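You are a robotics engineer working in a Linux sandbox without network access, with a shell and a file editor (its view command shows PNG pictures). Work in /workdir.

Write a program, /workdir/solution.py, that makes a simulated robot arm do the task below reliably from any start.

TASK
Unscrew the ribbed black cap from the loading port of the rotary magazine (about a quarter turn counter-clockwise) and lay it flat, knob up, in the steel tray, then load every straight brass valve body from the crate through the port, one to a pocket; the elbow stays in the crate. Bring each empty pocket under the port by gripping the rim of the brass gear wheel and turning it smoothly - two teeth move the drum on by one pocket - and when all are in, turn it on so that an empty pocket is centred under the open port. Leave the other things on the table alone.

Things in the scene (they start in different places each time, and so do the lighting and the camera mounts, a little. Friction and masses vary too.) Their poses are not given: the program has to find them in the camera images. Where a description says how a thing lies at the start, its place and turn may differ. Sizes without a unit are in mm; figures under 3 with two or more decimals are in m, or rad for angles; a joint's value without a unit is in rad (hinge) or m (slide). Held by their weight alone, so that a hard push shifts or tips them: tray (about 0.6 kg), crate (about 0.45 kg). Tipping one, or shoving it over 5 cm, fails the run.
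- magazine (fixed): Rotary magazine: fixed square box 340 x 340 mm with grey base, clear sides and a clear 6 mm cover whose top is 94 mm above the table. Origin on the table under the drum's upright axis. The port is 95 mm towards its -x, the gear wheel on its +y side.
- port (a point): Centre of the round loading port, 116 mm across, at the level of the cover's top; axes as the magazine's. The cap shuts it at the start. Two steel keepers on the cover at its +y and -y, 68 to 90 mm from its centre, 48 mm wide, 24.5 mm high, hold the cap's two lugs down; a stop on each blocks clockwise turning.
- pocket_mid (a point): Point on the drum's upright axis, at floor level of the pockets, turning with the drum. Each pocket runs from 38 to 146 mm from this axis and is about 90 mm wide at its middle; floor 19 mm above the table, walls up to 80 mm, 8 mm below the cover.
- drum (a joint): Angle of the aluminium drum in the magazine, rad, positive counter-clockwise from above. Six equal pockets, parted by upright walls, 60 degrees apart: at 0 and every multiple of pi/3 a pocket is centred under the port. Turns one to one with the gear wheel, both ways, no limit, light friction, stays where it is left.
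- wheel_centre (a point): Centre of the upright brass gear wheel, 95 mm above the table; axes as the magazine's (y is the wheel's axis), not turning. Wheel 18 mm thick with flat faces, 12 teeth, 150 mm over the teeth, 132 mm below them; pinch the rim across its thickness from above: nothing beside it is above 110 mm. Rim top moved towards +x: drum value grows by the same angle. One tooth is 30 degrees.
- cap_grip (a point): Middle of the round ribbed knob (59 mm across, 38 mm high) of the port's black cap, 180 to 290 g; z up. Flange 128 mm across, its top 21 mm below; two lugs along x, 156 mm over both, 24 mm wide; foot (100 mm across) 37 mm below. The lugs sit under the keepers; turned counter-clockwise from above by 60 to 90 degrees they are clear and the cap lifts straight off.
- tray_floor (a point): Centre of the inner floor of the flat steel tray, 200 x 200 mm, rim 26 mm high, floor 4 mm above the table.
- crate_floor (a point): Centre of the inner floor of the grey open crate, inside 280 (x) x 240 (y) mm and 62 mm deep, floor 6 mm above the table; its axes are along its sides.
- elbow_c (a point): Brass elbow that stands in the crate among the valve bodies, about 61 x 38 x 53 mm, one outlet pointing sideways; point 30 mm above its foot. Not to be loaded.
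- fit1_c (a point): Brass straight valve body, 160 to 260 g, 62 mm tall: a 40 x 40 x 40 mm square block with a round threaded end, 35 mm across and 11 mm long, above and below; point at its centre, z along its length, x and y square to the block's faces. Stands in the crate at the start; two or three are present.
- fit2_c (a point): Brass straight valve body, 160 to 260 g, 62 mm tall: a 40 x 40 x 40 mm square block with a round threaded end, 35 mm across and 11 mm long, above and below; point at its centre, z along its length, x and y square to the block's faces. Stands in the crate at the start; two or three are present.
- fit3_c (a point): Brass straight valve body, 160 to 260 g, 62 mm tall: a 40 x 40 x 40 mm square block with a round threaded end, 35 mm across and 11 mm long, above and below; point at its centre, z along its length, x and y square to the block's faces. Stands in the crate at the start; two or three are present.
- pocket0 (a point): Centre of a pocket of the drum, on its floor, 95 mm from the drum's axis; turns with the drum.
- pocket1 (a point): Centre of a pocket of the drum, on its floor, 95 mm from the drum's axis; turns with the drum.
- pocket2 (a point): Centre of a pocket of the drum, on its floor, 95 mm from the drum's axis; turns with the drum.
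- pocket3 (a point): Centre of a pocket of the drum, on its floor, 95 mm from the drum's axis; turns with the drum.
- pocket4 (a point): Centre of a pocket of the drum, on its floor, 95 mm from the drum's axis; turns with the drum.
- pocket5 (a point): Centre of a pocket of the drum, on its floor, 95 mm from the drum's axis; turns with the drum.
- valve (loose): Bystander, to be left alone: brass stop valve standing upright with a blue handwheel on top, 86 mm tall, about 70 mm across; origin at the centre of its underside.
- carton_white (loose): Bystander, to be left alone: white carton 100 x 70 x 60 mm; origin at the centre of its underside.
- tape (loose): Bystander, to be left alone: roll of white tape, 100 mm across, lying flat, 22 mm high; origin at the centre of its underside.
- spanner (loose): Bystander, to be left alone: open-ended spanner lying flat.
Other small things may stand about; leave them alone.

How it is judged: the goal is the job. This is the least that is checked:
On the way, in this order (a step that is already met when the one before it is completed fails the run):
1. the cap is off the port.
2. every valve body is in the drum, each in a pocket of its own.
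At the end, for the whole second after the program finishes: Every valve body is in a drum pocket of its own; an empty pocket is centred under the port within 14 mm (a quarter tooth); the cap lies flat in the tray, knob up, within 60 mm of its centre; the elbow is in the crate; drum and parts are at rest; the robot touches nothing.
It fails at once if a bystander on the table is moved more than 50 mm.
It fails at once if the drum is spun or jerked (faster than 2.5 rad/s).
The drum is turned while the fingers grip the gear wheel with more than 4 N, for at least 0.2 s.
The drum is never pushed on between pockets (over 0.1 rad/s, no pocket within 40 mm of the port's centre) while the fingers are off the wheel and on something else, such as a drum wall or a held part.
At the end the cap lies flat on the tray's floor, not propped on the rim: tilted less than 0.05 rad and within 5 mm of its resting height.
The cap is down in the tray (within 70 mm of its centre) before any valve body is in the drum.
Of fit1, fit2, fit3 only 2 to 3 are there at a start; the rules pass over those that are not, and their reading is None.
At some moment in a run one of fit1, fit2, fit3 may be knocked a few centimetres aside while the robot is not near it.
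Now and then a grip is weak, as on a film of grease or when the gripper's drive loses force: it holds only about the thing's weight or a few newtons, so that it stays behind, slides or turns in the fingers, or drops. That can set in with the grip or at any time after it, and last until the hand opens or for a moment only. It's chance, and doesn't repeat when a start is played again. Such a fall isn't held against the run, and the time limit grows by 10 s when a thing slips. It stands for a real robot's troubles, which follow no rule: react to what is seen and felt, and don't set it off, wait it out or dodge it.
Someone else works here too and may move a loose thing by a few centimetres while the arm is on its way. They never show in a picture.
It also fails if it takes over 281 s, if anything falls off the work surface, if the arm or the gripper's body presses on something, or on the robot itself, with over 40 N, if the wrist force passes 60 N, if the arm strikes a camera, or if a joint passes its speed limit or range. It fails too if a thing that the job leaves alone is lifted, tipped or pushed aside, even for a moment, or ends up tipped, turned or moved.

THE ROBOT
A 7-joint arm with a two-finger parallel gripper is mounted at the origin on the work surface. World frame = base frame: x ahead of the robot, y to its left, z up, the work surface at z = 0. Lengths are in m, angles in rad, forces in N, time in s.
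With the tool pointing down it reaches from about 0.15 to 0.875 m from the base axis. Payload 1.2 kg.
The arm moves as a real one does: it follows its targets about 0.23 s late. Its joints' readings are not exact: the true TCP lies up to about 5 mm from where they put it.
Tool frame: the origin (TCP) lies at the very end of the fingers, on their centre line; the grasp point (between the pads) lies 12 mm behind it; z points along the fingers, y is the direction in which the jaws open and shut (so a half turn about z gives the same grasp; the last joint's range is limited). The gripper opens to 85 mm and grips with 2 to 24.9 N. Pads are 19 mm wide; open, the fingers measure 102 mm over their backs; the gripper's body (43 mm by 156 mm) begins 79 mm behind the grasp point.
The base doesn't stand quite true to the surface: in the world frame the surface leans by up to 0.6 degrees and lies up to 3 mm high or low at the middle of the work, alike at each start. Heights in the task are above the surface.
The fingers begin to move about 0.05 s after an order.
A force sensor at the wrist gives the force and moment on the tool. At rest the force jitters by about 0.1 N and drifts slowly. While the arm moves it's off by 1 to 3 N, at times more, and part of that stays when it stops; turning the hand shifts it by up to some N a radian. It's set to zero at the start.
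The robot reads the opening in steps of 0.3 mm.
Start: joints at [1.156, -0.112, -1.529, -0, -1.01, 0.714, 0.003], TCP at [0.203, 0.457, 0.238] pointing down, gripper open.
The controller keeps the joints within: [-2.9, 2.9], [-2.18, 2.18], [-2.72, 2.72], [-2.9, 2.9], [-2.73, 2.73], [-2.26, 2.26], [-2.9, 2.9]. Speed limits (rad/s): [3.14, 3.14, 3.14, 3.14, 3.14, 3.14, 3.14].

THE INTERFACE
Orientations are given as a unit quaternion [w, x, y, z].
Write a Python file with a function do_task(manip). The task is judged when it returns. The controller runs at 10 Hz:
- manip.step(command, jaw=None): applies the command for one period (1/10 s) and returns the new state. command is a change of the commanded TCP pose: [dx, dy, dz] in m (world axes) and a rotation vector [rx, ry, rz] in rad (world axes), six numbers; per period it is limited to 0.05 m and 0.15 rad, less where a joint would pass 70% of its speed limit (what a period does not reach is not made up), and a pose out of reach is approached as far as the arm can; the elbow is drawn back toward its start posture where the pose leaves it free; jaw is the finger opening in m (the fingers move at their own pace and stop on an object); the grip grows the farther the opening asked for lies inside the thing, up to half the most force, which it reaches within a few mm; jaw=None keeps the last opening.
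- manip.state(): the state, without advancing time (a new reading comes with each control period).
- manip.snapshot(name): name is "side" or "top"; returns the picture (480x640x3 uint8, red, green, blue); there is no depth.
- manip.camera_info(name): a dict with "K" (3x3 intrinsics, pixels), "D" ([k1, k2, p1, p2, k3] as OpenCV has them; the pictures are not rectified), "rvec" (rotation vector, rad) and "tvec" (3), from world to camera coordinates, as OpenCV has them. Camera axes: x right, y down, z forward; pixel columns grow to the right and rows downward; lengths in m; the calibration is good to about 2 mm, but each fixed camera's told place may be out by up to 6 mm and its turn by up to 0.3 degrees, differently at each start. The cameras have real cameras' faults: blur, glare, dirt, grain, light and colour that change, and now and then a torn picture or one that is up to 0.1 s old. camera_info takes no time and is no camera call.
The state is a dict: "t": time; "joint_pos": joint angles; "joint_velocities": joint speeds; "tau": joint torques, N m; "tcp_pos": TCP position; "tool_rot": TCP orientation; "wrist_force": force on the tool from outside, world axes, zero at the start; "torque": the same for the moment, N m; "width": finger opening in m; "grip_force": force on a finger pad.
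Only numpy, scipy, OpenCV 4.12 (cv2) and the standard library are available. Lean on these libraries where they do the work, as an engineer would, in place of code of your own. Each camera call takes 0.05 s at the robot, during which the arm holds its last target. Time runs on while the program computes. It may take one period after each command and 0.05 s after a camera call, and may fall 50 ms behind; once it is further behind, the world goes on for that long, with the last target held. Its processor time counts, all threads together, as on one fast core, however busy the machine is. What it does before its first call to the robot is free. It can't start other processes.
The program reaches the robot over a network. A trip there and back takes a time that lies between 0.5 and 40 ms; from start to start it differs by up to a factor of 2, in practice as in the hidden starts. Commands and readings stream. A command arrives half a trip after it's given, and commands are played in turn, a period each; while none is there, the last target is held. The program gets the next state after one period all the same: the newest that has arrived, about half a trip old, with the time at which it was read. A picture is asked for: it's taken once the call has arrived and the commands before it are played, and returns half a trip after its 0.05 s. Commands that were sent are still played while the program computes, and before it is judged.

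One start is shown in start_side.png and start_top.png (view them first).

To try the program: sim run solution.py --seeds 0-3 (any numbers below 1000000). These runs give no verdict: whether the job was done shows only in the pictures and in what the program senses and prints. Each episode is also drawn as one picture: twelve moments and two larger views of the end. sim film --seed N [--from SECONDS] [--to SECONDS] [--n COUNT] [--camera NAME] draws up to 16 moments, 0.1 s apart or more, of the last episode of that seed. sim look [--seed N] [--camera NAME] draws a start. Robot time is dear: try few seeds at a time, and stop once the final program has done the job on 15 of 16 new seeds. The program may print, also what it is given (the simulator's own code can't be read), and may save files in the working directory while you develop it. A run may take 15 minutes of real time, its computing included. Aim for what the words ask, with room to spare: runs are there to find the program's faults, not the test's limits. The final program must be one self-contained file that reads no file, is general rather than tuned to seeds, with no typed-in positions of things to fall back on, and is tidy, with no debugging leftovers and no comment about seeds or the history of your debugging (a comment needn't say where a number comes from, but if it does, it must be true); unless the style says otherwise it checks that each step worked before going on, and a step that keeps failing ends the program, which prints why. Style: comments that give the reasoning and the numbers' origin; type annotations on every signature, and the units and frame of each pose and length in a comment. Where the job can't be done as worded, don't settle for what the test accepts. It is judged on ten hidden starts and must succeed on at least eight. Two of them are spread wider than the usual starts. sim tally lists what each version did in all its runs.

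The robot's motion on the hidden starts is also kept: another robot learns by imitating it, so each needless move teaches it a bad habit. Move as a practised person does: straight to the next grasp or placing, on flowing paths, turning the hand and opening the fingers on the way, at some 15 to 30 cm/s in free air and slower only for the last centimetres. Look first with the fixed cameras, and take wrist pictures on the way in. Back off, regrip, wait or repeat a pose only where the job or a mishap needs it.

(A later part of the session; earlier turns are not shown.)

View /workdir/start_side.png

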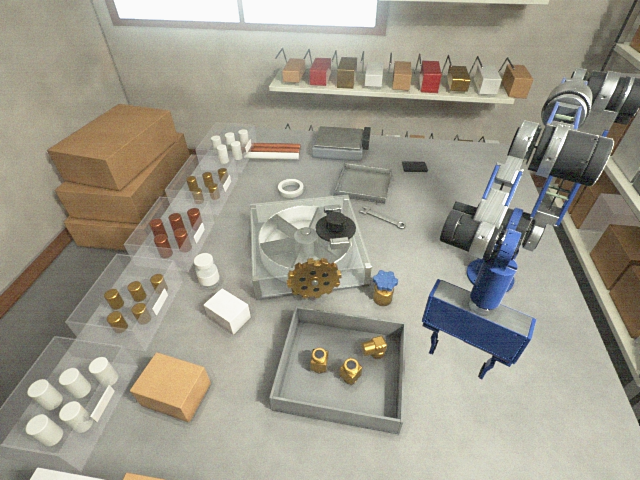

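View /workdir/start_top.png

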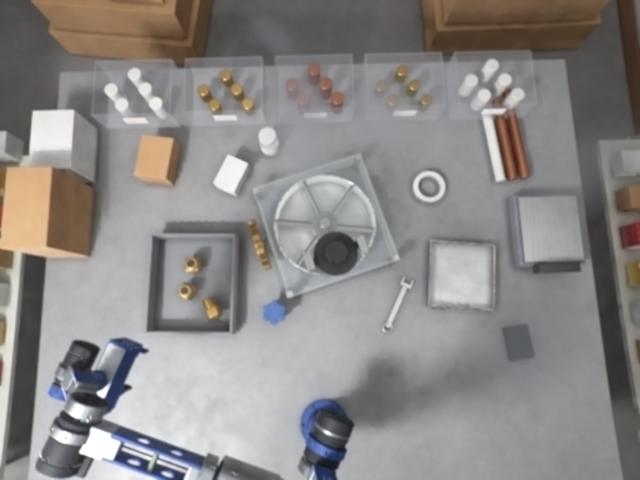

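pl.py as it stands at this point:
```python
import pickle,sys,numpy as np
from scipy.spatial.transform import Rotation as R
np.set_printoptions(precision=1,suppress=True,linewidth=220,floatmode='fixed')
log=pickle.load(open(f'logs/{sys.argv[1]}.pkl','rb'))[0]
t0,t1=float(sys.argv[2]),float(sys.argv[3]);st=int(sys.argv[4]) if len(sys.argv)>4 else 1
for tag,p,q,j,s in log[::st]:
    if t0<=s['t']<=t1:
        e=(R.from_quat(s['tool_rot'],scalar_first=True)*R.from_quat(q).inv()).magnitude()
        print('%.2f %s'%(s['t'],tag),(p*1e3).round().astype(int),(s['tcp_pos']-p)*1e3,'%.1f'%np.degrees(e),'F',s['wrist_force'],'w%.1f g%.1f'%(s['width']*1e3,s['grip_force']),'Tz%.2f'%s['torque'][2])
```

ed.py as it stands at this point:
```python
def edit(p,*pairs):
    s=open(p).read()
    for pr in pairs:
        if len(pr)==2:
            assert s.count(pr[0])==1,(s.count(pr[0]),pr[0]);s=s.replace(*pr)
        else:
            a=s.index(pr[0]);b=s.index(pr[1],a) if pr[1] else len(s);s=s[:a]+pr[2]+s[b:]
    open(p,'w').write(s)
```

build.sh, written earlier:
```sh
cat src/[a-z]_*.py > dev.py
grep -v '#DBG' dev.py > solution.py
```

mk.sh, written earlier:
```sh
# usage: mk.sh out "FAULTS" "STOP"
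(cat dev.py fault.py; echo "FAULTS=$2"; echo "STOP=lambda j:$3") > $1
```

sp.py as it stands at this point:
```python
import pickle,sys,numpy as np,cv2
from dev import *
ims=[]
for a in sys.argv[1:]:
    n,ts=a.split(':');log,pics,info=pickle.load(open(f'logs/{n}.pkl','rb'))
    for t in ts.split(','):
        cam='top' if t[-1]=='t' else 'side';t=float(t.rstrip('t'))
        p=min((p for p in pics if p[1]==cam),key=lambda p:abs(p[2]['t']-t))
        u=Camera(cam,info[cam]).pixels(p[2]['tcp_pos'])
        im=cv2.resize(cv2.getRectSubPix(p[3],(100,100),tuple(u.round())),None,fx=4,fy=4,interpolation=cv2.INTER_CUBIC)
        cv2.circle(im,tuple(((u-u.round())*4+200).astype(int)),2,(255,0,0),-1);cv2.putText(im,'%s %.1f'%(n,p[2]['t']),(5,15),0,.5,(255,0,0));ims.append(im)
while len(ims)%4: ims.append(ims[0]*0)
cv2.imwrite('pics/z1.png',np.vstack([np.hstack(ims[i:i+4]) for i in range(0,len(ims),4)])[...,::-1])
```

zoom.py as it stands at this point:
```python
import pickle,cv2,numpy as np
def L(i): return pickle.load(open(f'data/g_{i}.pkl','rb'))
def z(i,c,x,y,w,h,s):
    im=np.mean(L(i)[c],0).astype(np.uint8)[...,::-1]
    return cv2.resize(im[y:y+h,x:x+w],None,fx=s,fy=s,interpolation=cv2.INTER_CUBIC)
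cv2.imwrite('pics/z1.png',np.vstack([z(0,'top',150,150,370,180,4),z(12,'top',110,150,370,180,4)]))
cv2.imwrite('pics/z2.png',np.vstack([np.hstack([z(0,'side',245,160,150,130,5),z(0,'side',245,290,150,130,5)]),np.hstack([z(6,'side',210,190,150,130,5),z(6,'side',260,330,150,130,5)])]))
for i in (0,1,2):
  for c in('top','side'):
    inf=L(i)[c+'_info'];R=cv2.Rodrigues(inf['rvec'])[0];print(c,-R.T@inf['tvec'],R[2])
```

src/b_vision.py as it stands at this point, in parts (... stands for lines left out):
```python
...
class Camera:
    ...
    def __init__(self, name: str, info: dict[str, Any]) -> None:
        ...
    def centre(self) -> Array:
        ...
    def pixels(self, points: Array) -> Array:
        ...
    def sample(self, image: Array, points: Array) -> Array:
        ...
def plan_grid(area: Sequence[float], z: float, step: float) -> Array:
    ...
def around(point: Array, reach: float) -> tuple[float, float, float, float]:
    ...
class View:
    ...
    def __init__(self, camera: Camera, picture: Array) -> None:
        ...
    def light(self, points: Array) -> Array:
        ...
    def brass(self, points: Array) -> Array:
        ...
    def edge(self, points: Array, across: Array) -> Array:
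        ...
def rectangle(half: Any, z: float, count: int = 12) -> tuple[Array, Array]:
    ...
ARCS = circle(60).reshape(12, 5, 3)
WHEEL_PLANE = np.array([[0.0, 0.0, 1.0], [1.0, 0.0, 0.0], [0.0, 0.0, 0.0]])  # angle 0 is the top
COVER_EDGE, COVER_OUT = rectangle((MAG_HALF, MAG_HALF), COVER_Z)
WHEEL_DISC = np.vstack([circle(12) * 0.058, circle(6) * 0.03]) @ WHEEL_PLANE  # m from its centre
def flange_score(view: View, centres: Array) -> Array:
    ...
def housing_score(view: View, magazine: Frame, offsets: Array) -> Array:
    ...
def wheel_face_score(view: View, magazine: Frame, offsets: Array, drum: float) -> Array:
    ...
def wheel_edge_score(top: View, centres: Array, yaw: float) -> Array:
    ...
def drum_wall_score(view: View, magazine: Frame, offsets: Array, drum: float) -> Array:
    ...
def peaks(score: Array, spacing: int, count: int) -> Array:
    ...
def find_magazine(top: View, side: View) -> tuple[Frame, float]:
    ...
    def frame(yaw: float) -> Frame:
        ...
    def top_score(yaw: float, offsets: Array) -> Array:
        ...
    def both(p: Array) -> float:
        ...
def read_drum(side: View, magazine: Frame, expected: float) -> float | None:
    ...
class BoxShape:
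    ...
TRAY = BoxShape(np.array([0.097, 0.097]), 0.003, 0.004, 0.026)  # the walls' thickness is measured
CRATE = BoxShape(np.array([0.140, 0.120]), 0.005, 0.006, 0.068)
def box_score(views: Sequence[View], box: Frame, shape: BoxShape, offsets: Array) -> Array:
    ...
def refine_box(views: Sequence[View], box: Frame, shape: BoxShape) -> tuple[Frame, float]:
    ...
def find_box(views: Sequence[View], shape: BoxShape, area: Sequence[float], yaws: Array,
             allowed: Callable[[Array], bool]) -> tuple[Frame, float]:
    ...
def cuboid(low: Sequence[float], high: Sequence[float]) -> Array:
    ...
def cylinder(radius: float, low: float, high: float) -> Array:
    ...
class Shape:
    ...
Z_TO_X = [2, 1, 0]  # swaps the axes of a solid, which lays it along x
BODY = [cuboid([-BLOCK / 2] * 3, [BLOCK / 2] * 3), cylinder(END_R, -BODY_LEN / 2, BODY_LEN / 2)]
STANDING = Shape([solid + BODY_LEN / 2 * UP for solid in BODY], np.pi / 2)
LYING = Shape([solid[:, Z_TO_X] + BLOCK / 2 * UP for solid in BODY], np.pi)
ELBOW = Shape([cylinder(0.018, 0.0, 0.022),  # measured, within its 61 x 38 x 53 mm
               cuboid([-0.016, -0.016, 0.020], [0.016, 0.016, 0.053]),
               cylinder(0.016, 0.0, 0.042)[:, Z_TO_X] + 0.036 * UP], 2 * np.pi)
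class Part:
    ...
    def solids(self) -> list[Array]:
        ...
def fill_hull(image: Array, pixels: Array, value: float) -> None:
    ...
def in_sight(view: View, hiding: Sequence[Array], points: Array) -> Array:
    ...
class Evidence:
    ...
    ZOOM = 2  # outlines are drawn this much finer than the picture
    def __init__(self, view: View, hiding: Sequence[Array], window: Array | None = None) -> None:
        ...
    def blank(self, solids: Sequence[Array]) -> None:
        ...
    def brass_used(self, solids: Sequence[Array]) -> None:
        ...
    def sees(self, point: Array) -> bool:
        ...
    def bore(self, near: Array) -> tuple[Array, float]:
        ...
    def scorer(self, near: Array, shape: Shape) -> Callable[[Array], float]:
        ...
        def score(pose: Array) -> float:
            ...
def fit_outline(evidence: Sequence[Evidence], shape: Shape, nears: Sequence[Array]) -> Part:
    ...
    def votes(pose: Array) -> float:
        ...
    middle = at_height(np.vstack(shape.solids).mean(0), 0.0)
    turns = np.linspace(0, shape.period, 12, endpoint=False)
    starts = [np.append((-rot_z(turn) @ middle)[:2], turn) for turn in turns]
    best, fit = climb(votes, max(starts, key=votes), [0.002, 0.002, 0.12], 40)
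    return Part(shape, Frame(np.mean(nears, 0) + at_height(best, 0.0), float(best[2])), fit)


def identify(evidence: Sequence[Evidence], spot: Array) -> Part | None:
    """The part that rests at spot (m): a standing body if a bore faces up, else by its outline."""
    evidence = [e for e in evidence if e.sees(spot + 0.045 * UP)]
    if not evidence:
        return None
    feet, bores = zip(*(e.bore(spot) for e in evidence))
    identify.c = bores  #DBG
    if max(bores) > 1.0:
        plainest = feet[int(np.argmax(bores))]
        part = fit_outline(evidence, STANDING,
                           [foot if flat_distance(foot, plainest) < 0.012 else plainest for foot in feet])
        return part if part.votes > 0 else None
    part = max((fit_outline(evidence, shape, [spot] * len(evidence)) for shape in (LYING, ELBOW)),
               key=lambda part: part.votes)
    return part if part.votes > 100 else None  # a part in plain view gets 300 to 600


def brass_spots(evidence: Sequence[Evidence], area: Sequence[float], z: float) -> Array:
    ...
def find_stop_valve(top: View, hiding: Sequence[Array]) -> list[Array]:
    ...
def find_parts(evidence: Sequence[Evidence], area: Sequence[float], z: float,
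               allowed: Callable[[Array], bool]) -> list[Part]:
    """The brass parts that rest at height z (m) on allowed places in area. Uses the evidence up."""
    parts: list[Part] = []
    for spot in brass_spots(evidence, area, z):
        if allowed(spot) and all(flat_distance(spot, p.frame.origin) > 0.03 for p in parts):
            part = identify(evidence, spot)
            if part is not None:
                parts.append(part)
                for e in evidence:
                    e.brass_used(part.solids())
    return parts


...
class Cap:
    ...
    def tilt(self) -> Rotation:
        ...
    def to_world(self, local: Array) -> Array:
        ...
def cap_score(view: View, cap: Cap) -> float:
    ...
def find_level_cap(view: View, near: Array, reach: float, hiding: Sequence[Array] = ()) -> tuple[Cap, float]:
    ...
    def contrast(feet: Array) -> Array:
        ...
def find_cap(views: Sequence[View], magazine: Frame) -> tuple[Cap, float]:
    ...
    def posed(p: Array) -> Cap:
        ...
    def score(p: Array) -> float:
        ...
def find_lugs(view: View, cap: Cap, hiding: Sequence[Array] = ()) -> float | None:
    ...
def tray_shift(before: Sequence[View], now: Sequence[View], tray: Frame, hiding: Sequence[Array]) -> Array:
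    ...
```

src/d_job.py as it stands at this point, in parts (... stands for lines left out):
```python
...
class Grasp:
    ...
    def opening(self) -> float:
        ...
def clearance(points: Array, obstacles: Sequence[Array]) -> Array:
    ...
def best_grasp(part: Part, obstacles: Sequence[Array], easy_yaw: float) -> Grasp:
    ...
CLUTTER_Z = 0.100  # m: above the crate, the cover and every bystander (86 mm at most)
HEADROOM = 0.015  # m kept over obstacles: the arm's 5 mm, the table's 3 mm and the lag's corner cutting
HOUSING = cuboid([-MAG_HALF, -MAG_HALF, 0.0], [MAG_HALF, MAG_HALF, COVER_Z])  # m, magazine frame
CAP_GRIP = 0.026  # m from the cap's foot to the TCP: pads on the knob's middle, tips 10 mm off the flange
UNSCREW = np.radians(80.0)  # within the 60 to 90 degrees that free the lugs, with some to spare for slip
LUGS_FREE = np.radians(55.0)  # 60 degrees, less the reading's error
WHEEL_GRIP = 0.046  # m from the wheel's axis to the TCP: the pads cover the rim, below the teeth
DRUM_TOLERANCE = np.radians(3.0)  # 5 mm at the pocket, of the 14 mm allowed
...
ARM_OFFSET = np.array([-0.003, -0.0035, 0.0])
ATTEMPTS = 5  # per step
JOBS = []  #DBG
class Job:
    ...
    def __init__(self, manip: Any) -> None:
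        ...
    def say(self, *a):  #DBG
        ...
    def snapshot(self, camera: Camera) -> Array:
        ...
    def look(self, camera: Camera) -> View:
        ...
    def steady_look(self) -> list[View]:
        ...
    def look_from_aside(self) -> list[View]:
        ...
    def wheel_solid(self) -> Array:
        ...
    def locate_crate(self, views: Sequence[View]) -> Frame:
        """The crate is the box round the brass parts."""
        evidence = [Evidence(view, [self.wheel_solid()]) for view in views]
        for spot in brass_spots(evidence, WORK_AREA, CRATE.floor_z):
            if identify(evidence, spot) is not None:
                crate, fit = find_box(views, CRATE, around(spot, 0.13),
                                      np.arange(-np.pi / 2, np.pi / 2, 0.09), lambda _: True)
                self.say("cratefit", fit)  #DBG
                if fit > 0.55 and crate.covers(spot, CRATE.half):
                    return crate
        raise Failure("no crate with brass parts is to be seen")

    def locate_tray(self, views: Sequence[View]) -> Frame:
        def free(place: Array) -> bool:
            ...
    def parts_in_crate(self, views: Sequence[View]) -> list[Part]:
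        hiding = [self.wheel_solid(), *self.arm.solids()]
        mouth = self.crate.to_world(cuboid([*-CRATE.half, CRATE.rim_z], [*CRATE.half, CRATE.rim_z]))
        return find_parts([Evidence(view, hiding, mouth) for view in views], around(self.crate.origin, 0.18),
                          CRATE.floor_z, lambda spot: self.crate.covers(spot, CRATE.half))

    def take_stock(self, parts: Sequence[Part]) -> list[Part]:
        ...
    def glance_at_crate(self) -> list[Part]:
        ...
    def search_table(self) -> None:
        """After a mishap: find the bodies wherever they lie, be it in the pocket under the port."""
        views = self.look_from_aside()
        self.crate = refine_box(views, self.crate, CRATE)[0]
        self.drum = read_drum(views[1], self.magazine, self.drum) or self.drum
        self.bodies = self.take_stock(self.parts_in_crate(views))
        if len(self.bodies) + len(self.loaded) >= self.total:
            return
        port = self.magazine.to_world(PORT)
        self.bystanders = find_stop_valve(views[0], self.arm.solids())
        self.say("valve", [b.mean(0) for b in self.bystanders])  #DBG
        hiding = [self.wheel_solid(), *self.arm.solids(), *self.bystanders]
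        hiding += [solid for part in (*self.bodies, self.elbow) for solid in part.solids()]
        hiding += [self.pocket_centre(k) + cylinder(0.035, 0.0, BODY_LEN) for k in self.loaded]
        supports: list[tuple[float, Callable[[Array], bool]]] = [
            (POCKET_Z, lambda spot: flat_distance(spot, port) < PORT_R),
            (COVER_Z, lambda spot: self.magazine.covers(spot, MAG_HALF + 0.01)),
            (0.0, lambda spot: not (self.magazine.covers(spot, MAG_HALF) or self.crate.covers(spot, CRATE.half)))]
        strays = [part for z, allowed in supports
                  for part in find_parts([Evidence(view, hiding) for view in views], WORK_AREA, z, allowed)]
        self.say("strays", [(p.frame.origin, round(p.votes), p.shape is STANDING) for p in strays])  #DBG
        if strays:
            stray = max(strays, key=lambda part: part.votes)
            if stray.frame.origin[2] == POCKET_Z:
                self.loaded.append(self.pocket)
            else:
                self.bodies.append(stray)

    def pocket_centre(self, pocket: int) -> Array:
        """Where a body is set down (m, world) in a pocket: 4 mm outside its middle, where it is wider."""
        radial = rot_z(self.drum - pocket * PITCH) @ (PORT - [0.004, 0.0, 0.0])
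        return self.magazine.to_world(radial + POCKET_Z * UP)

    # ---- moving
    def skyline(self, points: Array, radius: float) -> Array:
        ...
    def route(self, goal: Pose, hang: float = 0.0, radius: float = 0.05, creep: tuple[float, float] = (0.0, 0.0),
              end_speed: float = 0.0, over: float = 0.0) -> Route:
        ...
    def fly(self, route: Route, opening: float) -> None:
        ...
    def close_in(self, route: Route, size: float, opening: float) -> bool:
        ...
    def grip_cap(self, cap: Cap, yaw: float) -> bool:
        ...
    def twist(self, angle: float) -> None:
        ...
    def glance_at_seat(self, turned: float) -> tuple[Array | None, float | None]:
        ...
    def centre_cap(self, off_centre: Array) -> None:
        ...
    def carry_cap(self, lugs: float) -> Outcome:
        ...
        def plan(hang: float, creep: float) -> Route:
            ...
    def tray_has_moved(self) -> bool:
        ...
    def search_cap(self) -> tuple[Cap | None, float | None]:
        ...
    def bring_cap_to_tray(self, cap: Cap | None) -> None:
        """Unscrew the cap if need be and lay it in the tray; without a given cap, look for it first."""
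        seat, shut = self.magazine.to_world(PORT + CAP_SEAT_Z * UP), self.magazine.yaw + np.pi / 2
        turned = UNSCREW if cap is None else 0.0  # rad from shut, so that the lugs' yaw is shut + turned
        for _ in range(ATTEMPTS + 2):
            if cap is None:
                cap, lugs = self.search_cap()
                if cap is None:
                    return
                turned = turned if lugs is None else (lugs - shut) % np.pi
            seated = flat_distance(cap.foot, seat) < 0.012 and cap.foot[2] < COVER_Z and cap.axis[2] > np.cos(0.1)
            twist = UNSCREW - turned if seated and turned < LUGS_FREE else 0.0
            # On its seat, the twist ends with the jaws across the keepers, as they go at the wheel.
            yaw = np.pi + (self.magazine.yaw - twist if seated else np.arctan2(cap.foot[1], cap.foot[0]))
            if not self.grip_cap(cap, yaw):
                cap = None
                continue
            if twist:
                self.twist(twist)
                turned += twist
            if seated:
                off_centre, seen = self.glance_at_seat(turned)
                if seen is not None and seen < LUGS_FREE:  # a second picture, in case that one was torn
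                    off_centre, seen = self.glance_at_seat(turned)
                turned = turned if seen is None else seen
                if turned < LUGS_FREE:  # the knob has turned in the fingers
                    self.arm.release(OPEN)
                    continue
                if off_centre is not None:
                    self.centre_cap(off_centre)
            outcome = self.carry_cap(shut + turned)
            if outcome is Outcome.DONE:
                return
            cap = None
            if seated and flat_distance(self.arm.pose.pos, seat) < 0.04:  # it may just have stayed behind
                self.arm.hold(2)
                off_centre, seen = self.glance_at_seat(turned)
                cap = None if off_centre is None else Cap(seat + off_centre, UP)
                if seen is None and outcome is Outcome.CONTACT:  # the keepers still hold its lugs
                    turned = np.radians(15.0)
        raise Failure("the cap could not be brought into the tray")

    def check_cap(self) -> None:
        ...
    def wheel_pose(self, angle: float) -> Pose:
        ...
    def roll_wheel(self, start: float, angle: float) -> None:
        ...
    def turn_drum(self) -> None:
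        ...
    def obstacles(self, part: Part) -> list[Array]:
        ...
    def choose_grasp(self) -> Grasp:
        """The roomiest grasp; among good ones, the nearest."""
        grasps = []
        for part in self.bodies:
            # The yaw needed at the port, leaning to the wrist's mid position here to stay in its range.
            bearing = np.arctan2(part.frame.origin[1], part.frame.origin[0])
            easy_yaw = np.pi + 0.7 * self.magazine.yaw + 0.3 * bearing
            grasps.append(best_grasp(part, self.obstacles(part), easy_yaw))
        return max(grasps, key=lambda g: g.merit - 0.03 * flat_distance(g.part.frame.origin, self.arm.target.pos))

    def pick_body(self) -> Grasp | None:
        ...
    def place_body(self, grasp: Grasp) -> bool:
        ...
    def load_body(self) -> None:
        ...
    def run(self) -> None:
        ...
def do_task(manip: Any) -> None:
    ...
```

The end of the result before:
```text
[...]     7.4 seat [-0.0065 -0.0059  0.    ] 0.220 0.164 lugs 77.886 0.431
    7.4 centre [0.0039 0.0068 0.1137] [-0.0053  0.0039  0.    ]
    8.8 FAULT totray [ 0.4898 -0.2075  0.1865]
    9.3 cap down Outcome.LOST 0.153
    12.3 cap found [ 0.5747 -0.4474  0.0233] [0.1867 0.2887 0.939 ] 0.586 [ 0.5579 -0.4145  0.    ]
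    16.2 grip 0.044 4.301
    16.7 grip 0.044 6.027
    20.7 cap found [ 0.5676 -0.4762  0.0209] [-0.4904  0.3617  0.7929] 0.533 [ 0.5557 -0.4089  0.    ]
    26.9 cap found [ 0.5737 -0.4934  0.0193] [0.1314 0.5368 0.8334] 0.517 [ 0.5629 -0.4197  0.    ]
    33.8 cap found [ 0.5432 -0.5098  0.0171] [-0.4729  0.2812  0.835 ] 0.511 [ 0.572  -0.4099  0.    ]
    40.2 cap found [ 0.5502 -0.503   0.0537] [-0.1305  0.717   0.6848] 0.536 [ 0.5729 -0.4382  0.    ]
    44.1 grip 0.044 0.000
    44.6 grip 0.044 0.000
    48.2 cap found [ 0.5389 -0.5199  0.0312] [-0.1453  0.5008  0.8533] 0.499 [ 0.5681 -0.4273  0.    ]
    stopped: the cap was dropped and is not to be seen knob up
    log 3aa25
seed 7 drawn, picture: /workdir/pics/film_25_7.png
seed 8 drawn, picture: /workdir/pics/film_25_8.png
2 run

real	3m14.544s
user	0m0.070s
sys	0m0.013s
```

```bash
cd /workdir; cat > sp2.py <<'E'
import pickle,sys,numpy as np,cv2
from dev import *
# name:time:x:y  -> top & side crops round a world point
ims=[]
for a in sys.argv[1:]:
    n,t,x,y=a.split(':');log,pics,info=pickle.load(open(f'logs/{n}.pkl','rb'))
    for cam in('top','side'):
        p=min((p for p in pics if p[1]==cam),key=lambda p:abs(p[2]['t']-float(t)))
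        u=Camera(cam,info[cam]).pixels(np.array([float(x),float(y),.04]))
        im=cv2.resize(cv2.getRectSubPix(p[3],(130,130),tuple(u.round())),None,fx=3,fy=3,interpolation=cv2.INTER_CUBIC)
        cv2.putText(im,'%s %.1f'%(n,p[2]['t']),(5,15),0,.5,(255,0,0));ims.append(im)
while len(ims)%4: ims.append(ims[0]*0)
cv2.imwrite('pics/z1.png',np.vstack([np.hstack(ims[i:i+4]) for i in range(0,len(ims),4)])[...,::-1])
E
python3 sp2.py 4140d:12:.53:-.42 4140d:33.7:.45:-.05 3aa25:12:.56:-.43 3aa25:20.3:.56:-.43; python3 pl.py 3aa25 8.5 9.6 | cut -c1-100
```

View /workdir/pics/z1.png

```text
8.58 totray [ 491 -212  187] [-16.6  49.9  -8.3] 4.5 F [-0.7  1.5 -1.7] w58.7 g12.4 Tz0.01
8.68 totray [ 499 -238  188] [-17.6  54.6  -4.7] 5.3 F [ 0.2  1.7 -1.9] w58.7 g12.4 Tz-0.00
8.78 totray [ 508 -264  188] [-18.2  57.0  -1.5] 6.0 F [-0.6  2.2 -1.8] w58.7 g12.4 Tz0.02
8.88 totray [ 517 -291  187] [-18.1  57.9   1.8] 6.3 F [ 0.7  1.3 -0.1] w61.5 g0.0 Tz0.01
8.98 totray [ 525 -317  184] [-17.3  57.9   5.6] 6.4 F [0.7 1.2 0.0] w65.3 g0.0 Tz0.01
9.08 totray [ 534 -343  181] [-17.4  58.0   8.7] 6.3 F [-0.6  1.1  0.9] w62.7 g0.0 Tz0.02
9.18 totray [ 542 -368  175] [-17.4  57.5  12.5] 5.8 F [-0.7  1.0 -0.0] w51.7 g0.0 Tz0.01
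9.28 totray [ 549 -391  166] [-16.3  54.2  17.3] 5.0 F [-0.4  2.1  0.7] w44.9 g0.0 Tz0.03
9.38 totray [ 549 -391  166] [-7.9 28.8 11.5] 2.7 F [1.3 0.8 0.4] w47.1 g0.0 Tz0.01
9.48 totray [ 549 -391  166] [-7.7  8.7  6.4] 0.9 F [-1.2  0.8 -0.7] w58.5 g0.0 Tz-0.01
9.58 aside [ 549 -390  170] [-3.5  3.8  0.1] 0.3 F [0.4 1.9 0.2] w71.3 g0.0 Tz0.02
```

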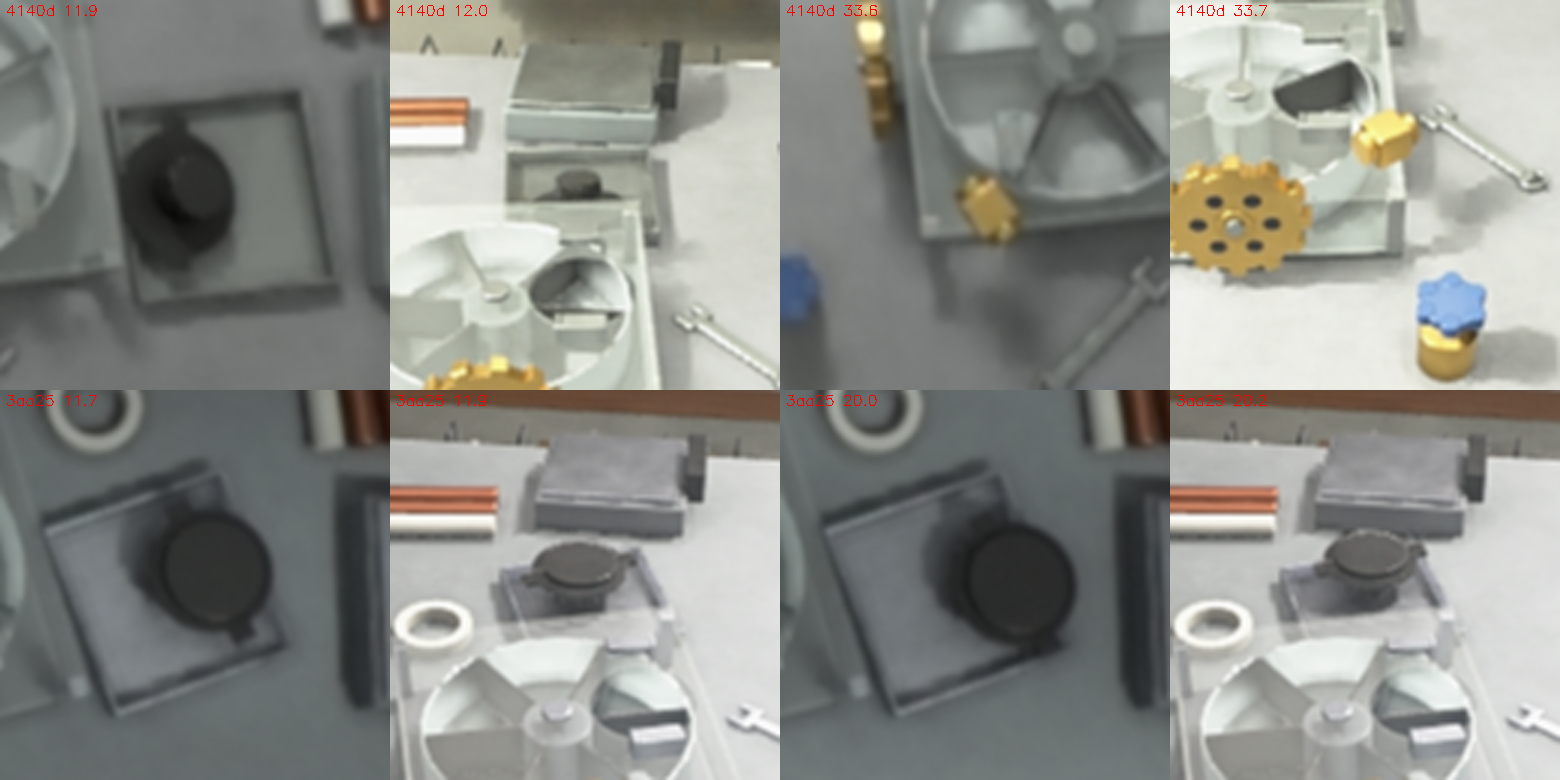

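```bash
cd /workdir; python3 - <<'E'
from ed import edit
edit('src/b_vision.py',("    return part if part.votes > 100 else None  # a part in plain view gets 300 to 600","    # A part in plain view gets 250 to 450 votes for each unit of weight.\n    return part if part.votes > 80 * sum(e.weight for e in evidence) else None"))
edit('src/d_job.py',
("        strays = [part for z, allowed","    def pocket_centre",'''        area = around((port + self.crate.origin) / 2, 0.38)
        crate = self.crate.to_world(cuboid([*-CRATE.half, 0.0], [*CRATE.half, CRATE.rim_z]))
        # If it does not show in both views, it may be behind the magazine or the crate in one.
        for boxes in ([], [self.magazine.to_world(HOUSING), crate]):
            strays = [part for z, allowed in supports for part in
                      find_parts([Evidence(views[0], hiding), Evidence(views[1], hiding + boxes)], area, z, allowed)]
            self.say("strays", [(p.frame.origin, round(p.votes), p.shape is STANDING) for p in strays])  #DBG
            if strays:
                stray = max(strays, key=lambda part: part.votes)
                if stray.frame.origin[2] == POCKET_Z:
                    self.loaded.append(self.pocket)
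                elif stray.shape is ELBOW:  # the elbow is in the crate, so this is a body on its side
                    self.bodies.append(fit_outline([Evidence(view, hiding) for view in views[:2 - bool(boxes)]],
                                                   LYING, [stray.middle] * 2))
                else:
                    self.bodies.append(stray)
                return

'''),
('''        """The roomiest grasp; among good ones, the nearest."""
        grasps = []
        for part in self.bodies:''','''        """A stray body first; else the roomiest grasp, and among good ones the nearest."""
        grasps = []
        strays = [part for part in self.bodies if not self.crate.covers(part.frame.origin, CRATE.half)]
        for part in strays or self.bodies:'''),
("            if not self.grip_cap(cap, yaw):\n                cap = None\n","            if not self.grip_cap(cap, yaw):\n                cap, misses = None, misses + 1\n                if misses == 3:\n                    raise Failure(\"the cap's knob cannot be gripped; it may lie upside down\")\n"),
("        for _ in range(ATTEMPTS + 2):\n","        misses = 0\n        for _ in range(ATTEMPTS + 2):\n"),
)
# simpler: the caller says which shapes can be there
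edit('src/d_job.py',("                elif stray.shape is ELBOW:","                else:\n                    self.bodies.append(stray)",""),
("find_parts([Evidence(views[0], hiding), Evidence(views[1], hiding + boxes)], area, z, allowed)]","find_parts([Evidence(views[0], hiding), Evidence(views[1], hiding + boxes)],\n                                 area, z, allowed, [LYING])]"),
("lambda spot: self.crate.covers(spot, CRATE.half))\n","lambda spot: self.crate.covers(spot, CRATE.half), [LYING, ELBOW])\n"),
("identify(evidence, spot) is not None","identify(evidence, spot, [ELBOW]) is not None"))
edit('src/b_vision.py',("def identify(evidence: Sequence[Evidence], spot: Array)","def identify(evidence: Sequence[Evidence], spot: Array, others: Sequence[Shape])"),
("else by its outline.","else one of `others`."),("for shape in (LYING, ELBOW))","for shape in others)"),
("               allowed: Callable[[Array], bool]) -> list[Part]:","               allowed: Callable[[Array], bool], others: Sequence[Shape]) -> list[Part]:"),
("identify(evidence, spot)\n","identify(evidence, spot, others)\n"))
E
sh build.sh
sh mk.sh f1.py "[('twist',lambda j,p:True,22),('totray',lambda j,p:True,6),('toport',lambda j,p:True,6),('toport',lambda j,p:flat_distance(p,j.magazine.to_world(PORT))<.02,2),('roll',lambda j,p:True,26)]" "len(j.loaded)>=1 and j.arm.tag=='tobody'"
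sh mk.sh f2.py "[('totray',lambda j,p:flat_distance(p,j.magazine.to_world(PORT))>.012,2),('toport',lambda j,p:p[2]>.09,2),('toport',lambda j,p:not j.crate.covers(p,CRATE.half) and p[2]>.14,2)]" "len(j.loaded)>=1"
(sim run f1.py --seeds 9 > out1.txt; sim run f2.py --seeds 10 > out2.txt); cat out1.txt out2.txt | grep -v "grip 0.0.. 12\|fit 0\|fit 1"
```

```text
seed 9: ran (48.98 s, 0.44 s of it while the program computed)
  peaks (forces smoothed over 0.04 s; joint_speed as a share of its limit): {'wrist_N': 10.82, 'joint_speed': 0.4}; upsets: ['tray was moved 22 mm at 18.4 s', 'fit3 knocked at 40.5 s']
  printed:
    0.8 mag [ 0.5988 -0.1774  0.    ] -0.393 0.307 6.540 shift [ 0.0028 -0.0052  0.    ] crate [0.4779 0.2354 0.    ] tray [ 0.3835 -0.456   0.    ] 2
    6.1 FAULT twist [ 0.5077 -0.1429  0.1135]
    8.1 seat [ 0.0059 -0.0008  0.    ] 0.281 0.281 lugs None -0.000
    8.2 seat [ 0.0062 -0.0012  0.    ] 0.281 0.287 lugs None -0.000
    13.0 seat [0.0045 0.0019 0.    ] 0.281 0.230 lugs 82.492 0.205
    13.0 centre [-0.0078 -0.006   0.1109] [-0.0046 -0.0073  0.    ]
    13.1 FAULT totray [ 0.5077 -0.1452  0.1109]
    14.0 cap down Outcome.LOST 0.131
    14.5 seat [0.004  0.0013 0.    ] 0.255 0.212 lugs None 0.097
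    16.2 seat [0.0042 0.0016 0.    ] 0.281 0.221 lugs 82.492 0.248
    16.2 centre [-0.0047 -0.0075  0.1107] [-0.0047 -0.0075  0.    ]
    18.6 tray [-0.018  -0.0089  0.    ] (np.float32(5.4575167), np.float32(-2.2338467), array([-18,  -9]))
    20.7 cap down Outcome.DONE -0.002
    25.1 offset -12.422
    26.4 drum 1.504 0.586
    26.6 cap check [0.0022 0.002  0.004 ] 0.199
    26.7 seen 2
    26.7 grasp [0.5295 0.2082 0.006 ] 163.060 0.040 0.052 True
    28.4 last [(array([0., 0., 0.]), 0)] 2 2
    29.9 grip 0.043 11.540
    29.9 FAULT toport [0.5241 0.1982 0.0277]
    30.8 body down Outcome.LOST 0.079 0.036
    31.0 seen 2
    31.0 grasp [0.5295 0.2082 0.006 ] 163.060 0.040 0.053 True
    31.4 last [(array([0., 0., 0.]), 0)] 2 2
    33.1 grip 0.042 11.848
    35.4 FAULT toport [ 0.5033 -0.1355  0.1738]
    35.8 body down Outcome.LOST 0.078 0.035
    39.2 offset -12.332
    39.2 FAULT roll [0.641  0.005  0.1295]
    41.3 mid 1.269 0.487
    41.4 drum 1.488 0.590
    41.4 drum 1.104 0.592
    45.2 offset -12.337
    47.4 mid 24.144 0.518
    47.4 drum 59.611 0.602
    47.7 seen 1
    47.7 grasp [0.4334 0.3057 0.006 ] 88.793 0.040 0.036 True
    stopped: test over
    log c9c5c
seed 9 drawn, picture: /workdir/pics/film_26_9.png
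1 run
seed 10: ran (27.73 s, 1.71 s of it while the program computed)
  peaks (forces smoothed over 0.04 s; joint_speed as a share of its limit): {'wrist_N': 8.15, 'joint_speed': 0.34}; upsets: ['fit1 knocked at 16.8 s']
  printed:
    0.8 mag [ 0.5799 -0.0902  0.    ] 0.014 0.332 7.178 shift [ 0.0003 -0.0037  0.    ] crate [0.5041 0.2974 0.    ] tray [ 0.5483 -0.3783  0.    ] 2
    7.6 seat [0.0014 0.0028 0.    ] 0.309 0.231 lugs 84.188 0.433
    7.6 centre [-0.0041 -0.0056  0.1135] [-0.003  -0.0055  0.    ]
    8.7 FAULT totray [ 0.4868 -0.1111  0.1726]
    9.2 cap down Outcome.LOST 0.160
    12.0 cap found [ 0.4864 -0.0835  0.0897] [-0.1463 -0.1801  0.9727] 0.544 [ 0.5453 -0.3783  0.    ]
    16.3 cap found [ 0.4837 -0.0838  0.0911] [ 0.0139 -0.2314  0.9728] 0.531 [ 0.5453 -0.3783  0.    ]
    19.2 grip 0.044 0.000
    19.7 grip 0.044 0.000
    22.6 cap found [ 0.4848 -0.0674  0.0912] [-0.0324 -0.323   0.9459] 0.658 [ 0.5423 -0.3812  0.    ]
    25.5 grip 0.044 1.979
    26.0 grip 0.044 3.095
    stopped: the cap's knob cannot be gripped; it may lie upside down
    log 97837
seed 10 drawn, picture: /workdir/pics/film_27_10.png
1 run
```

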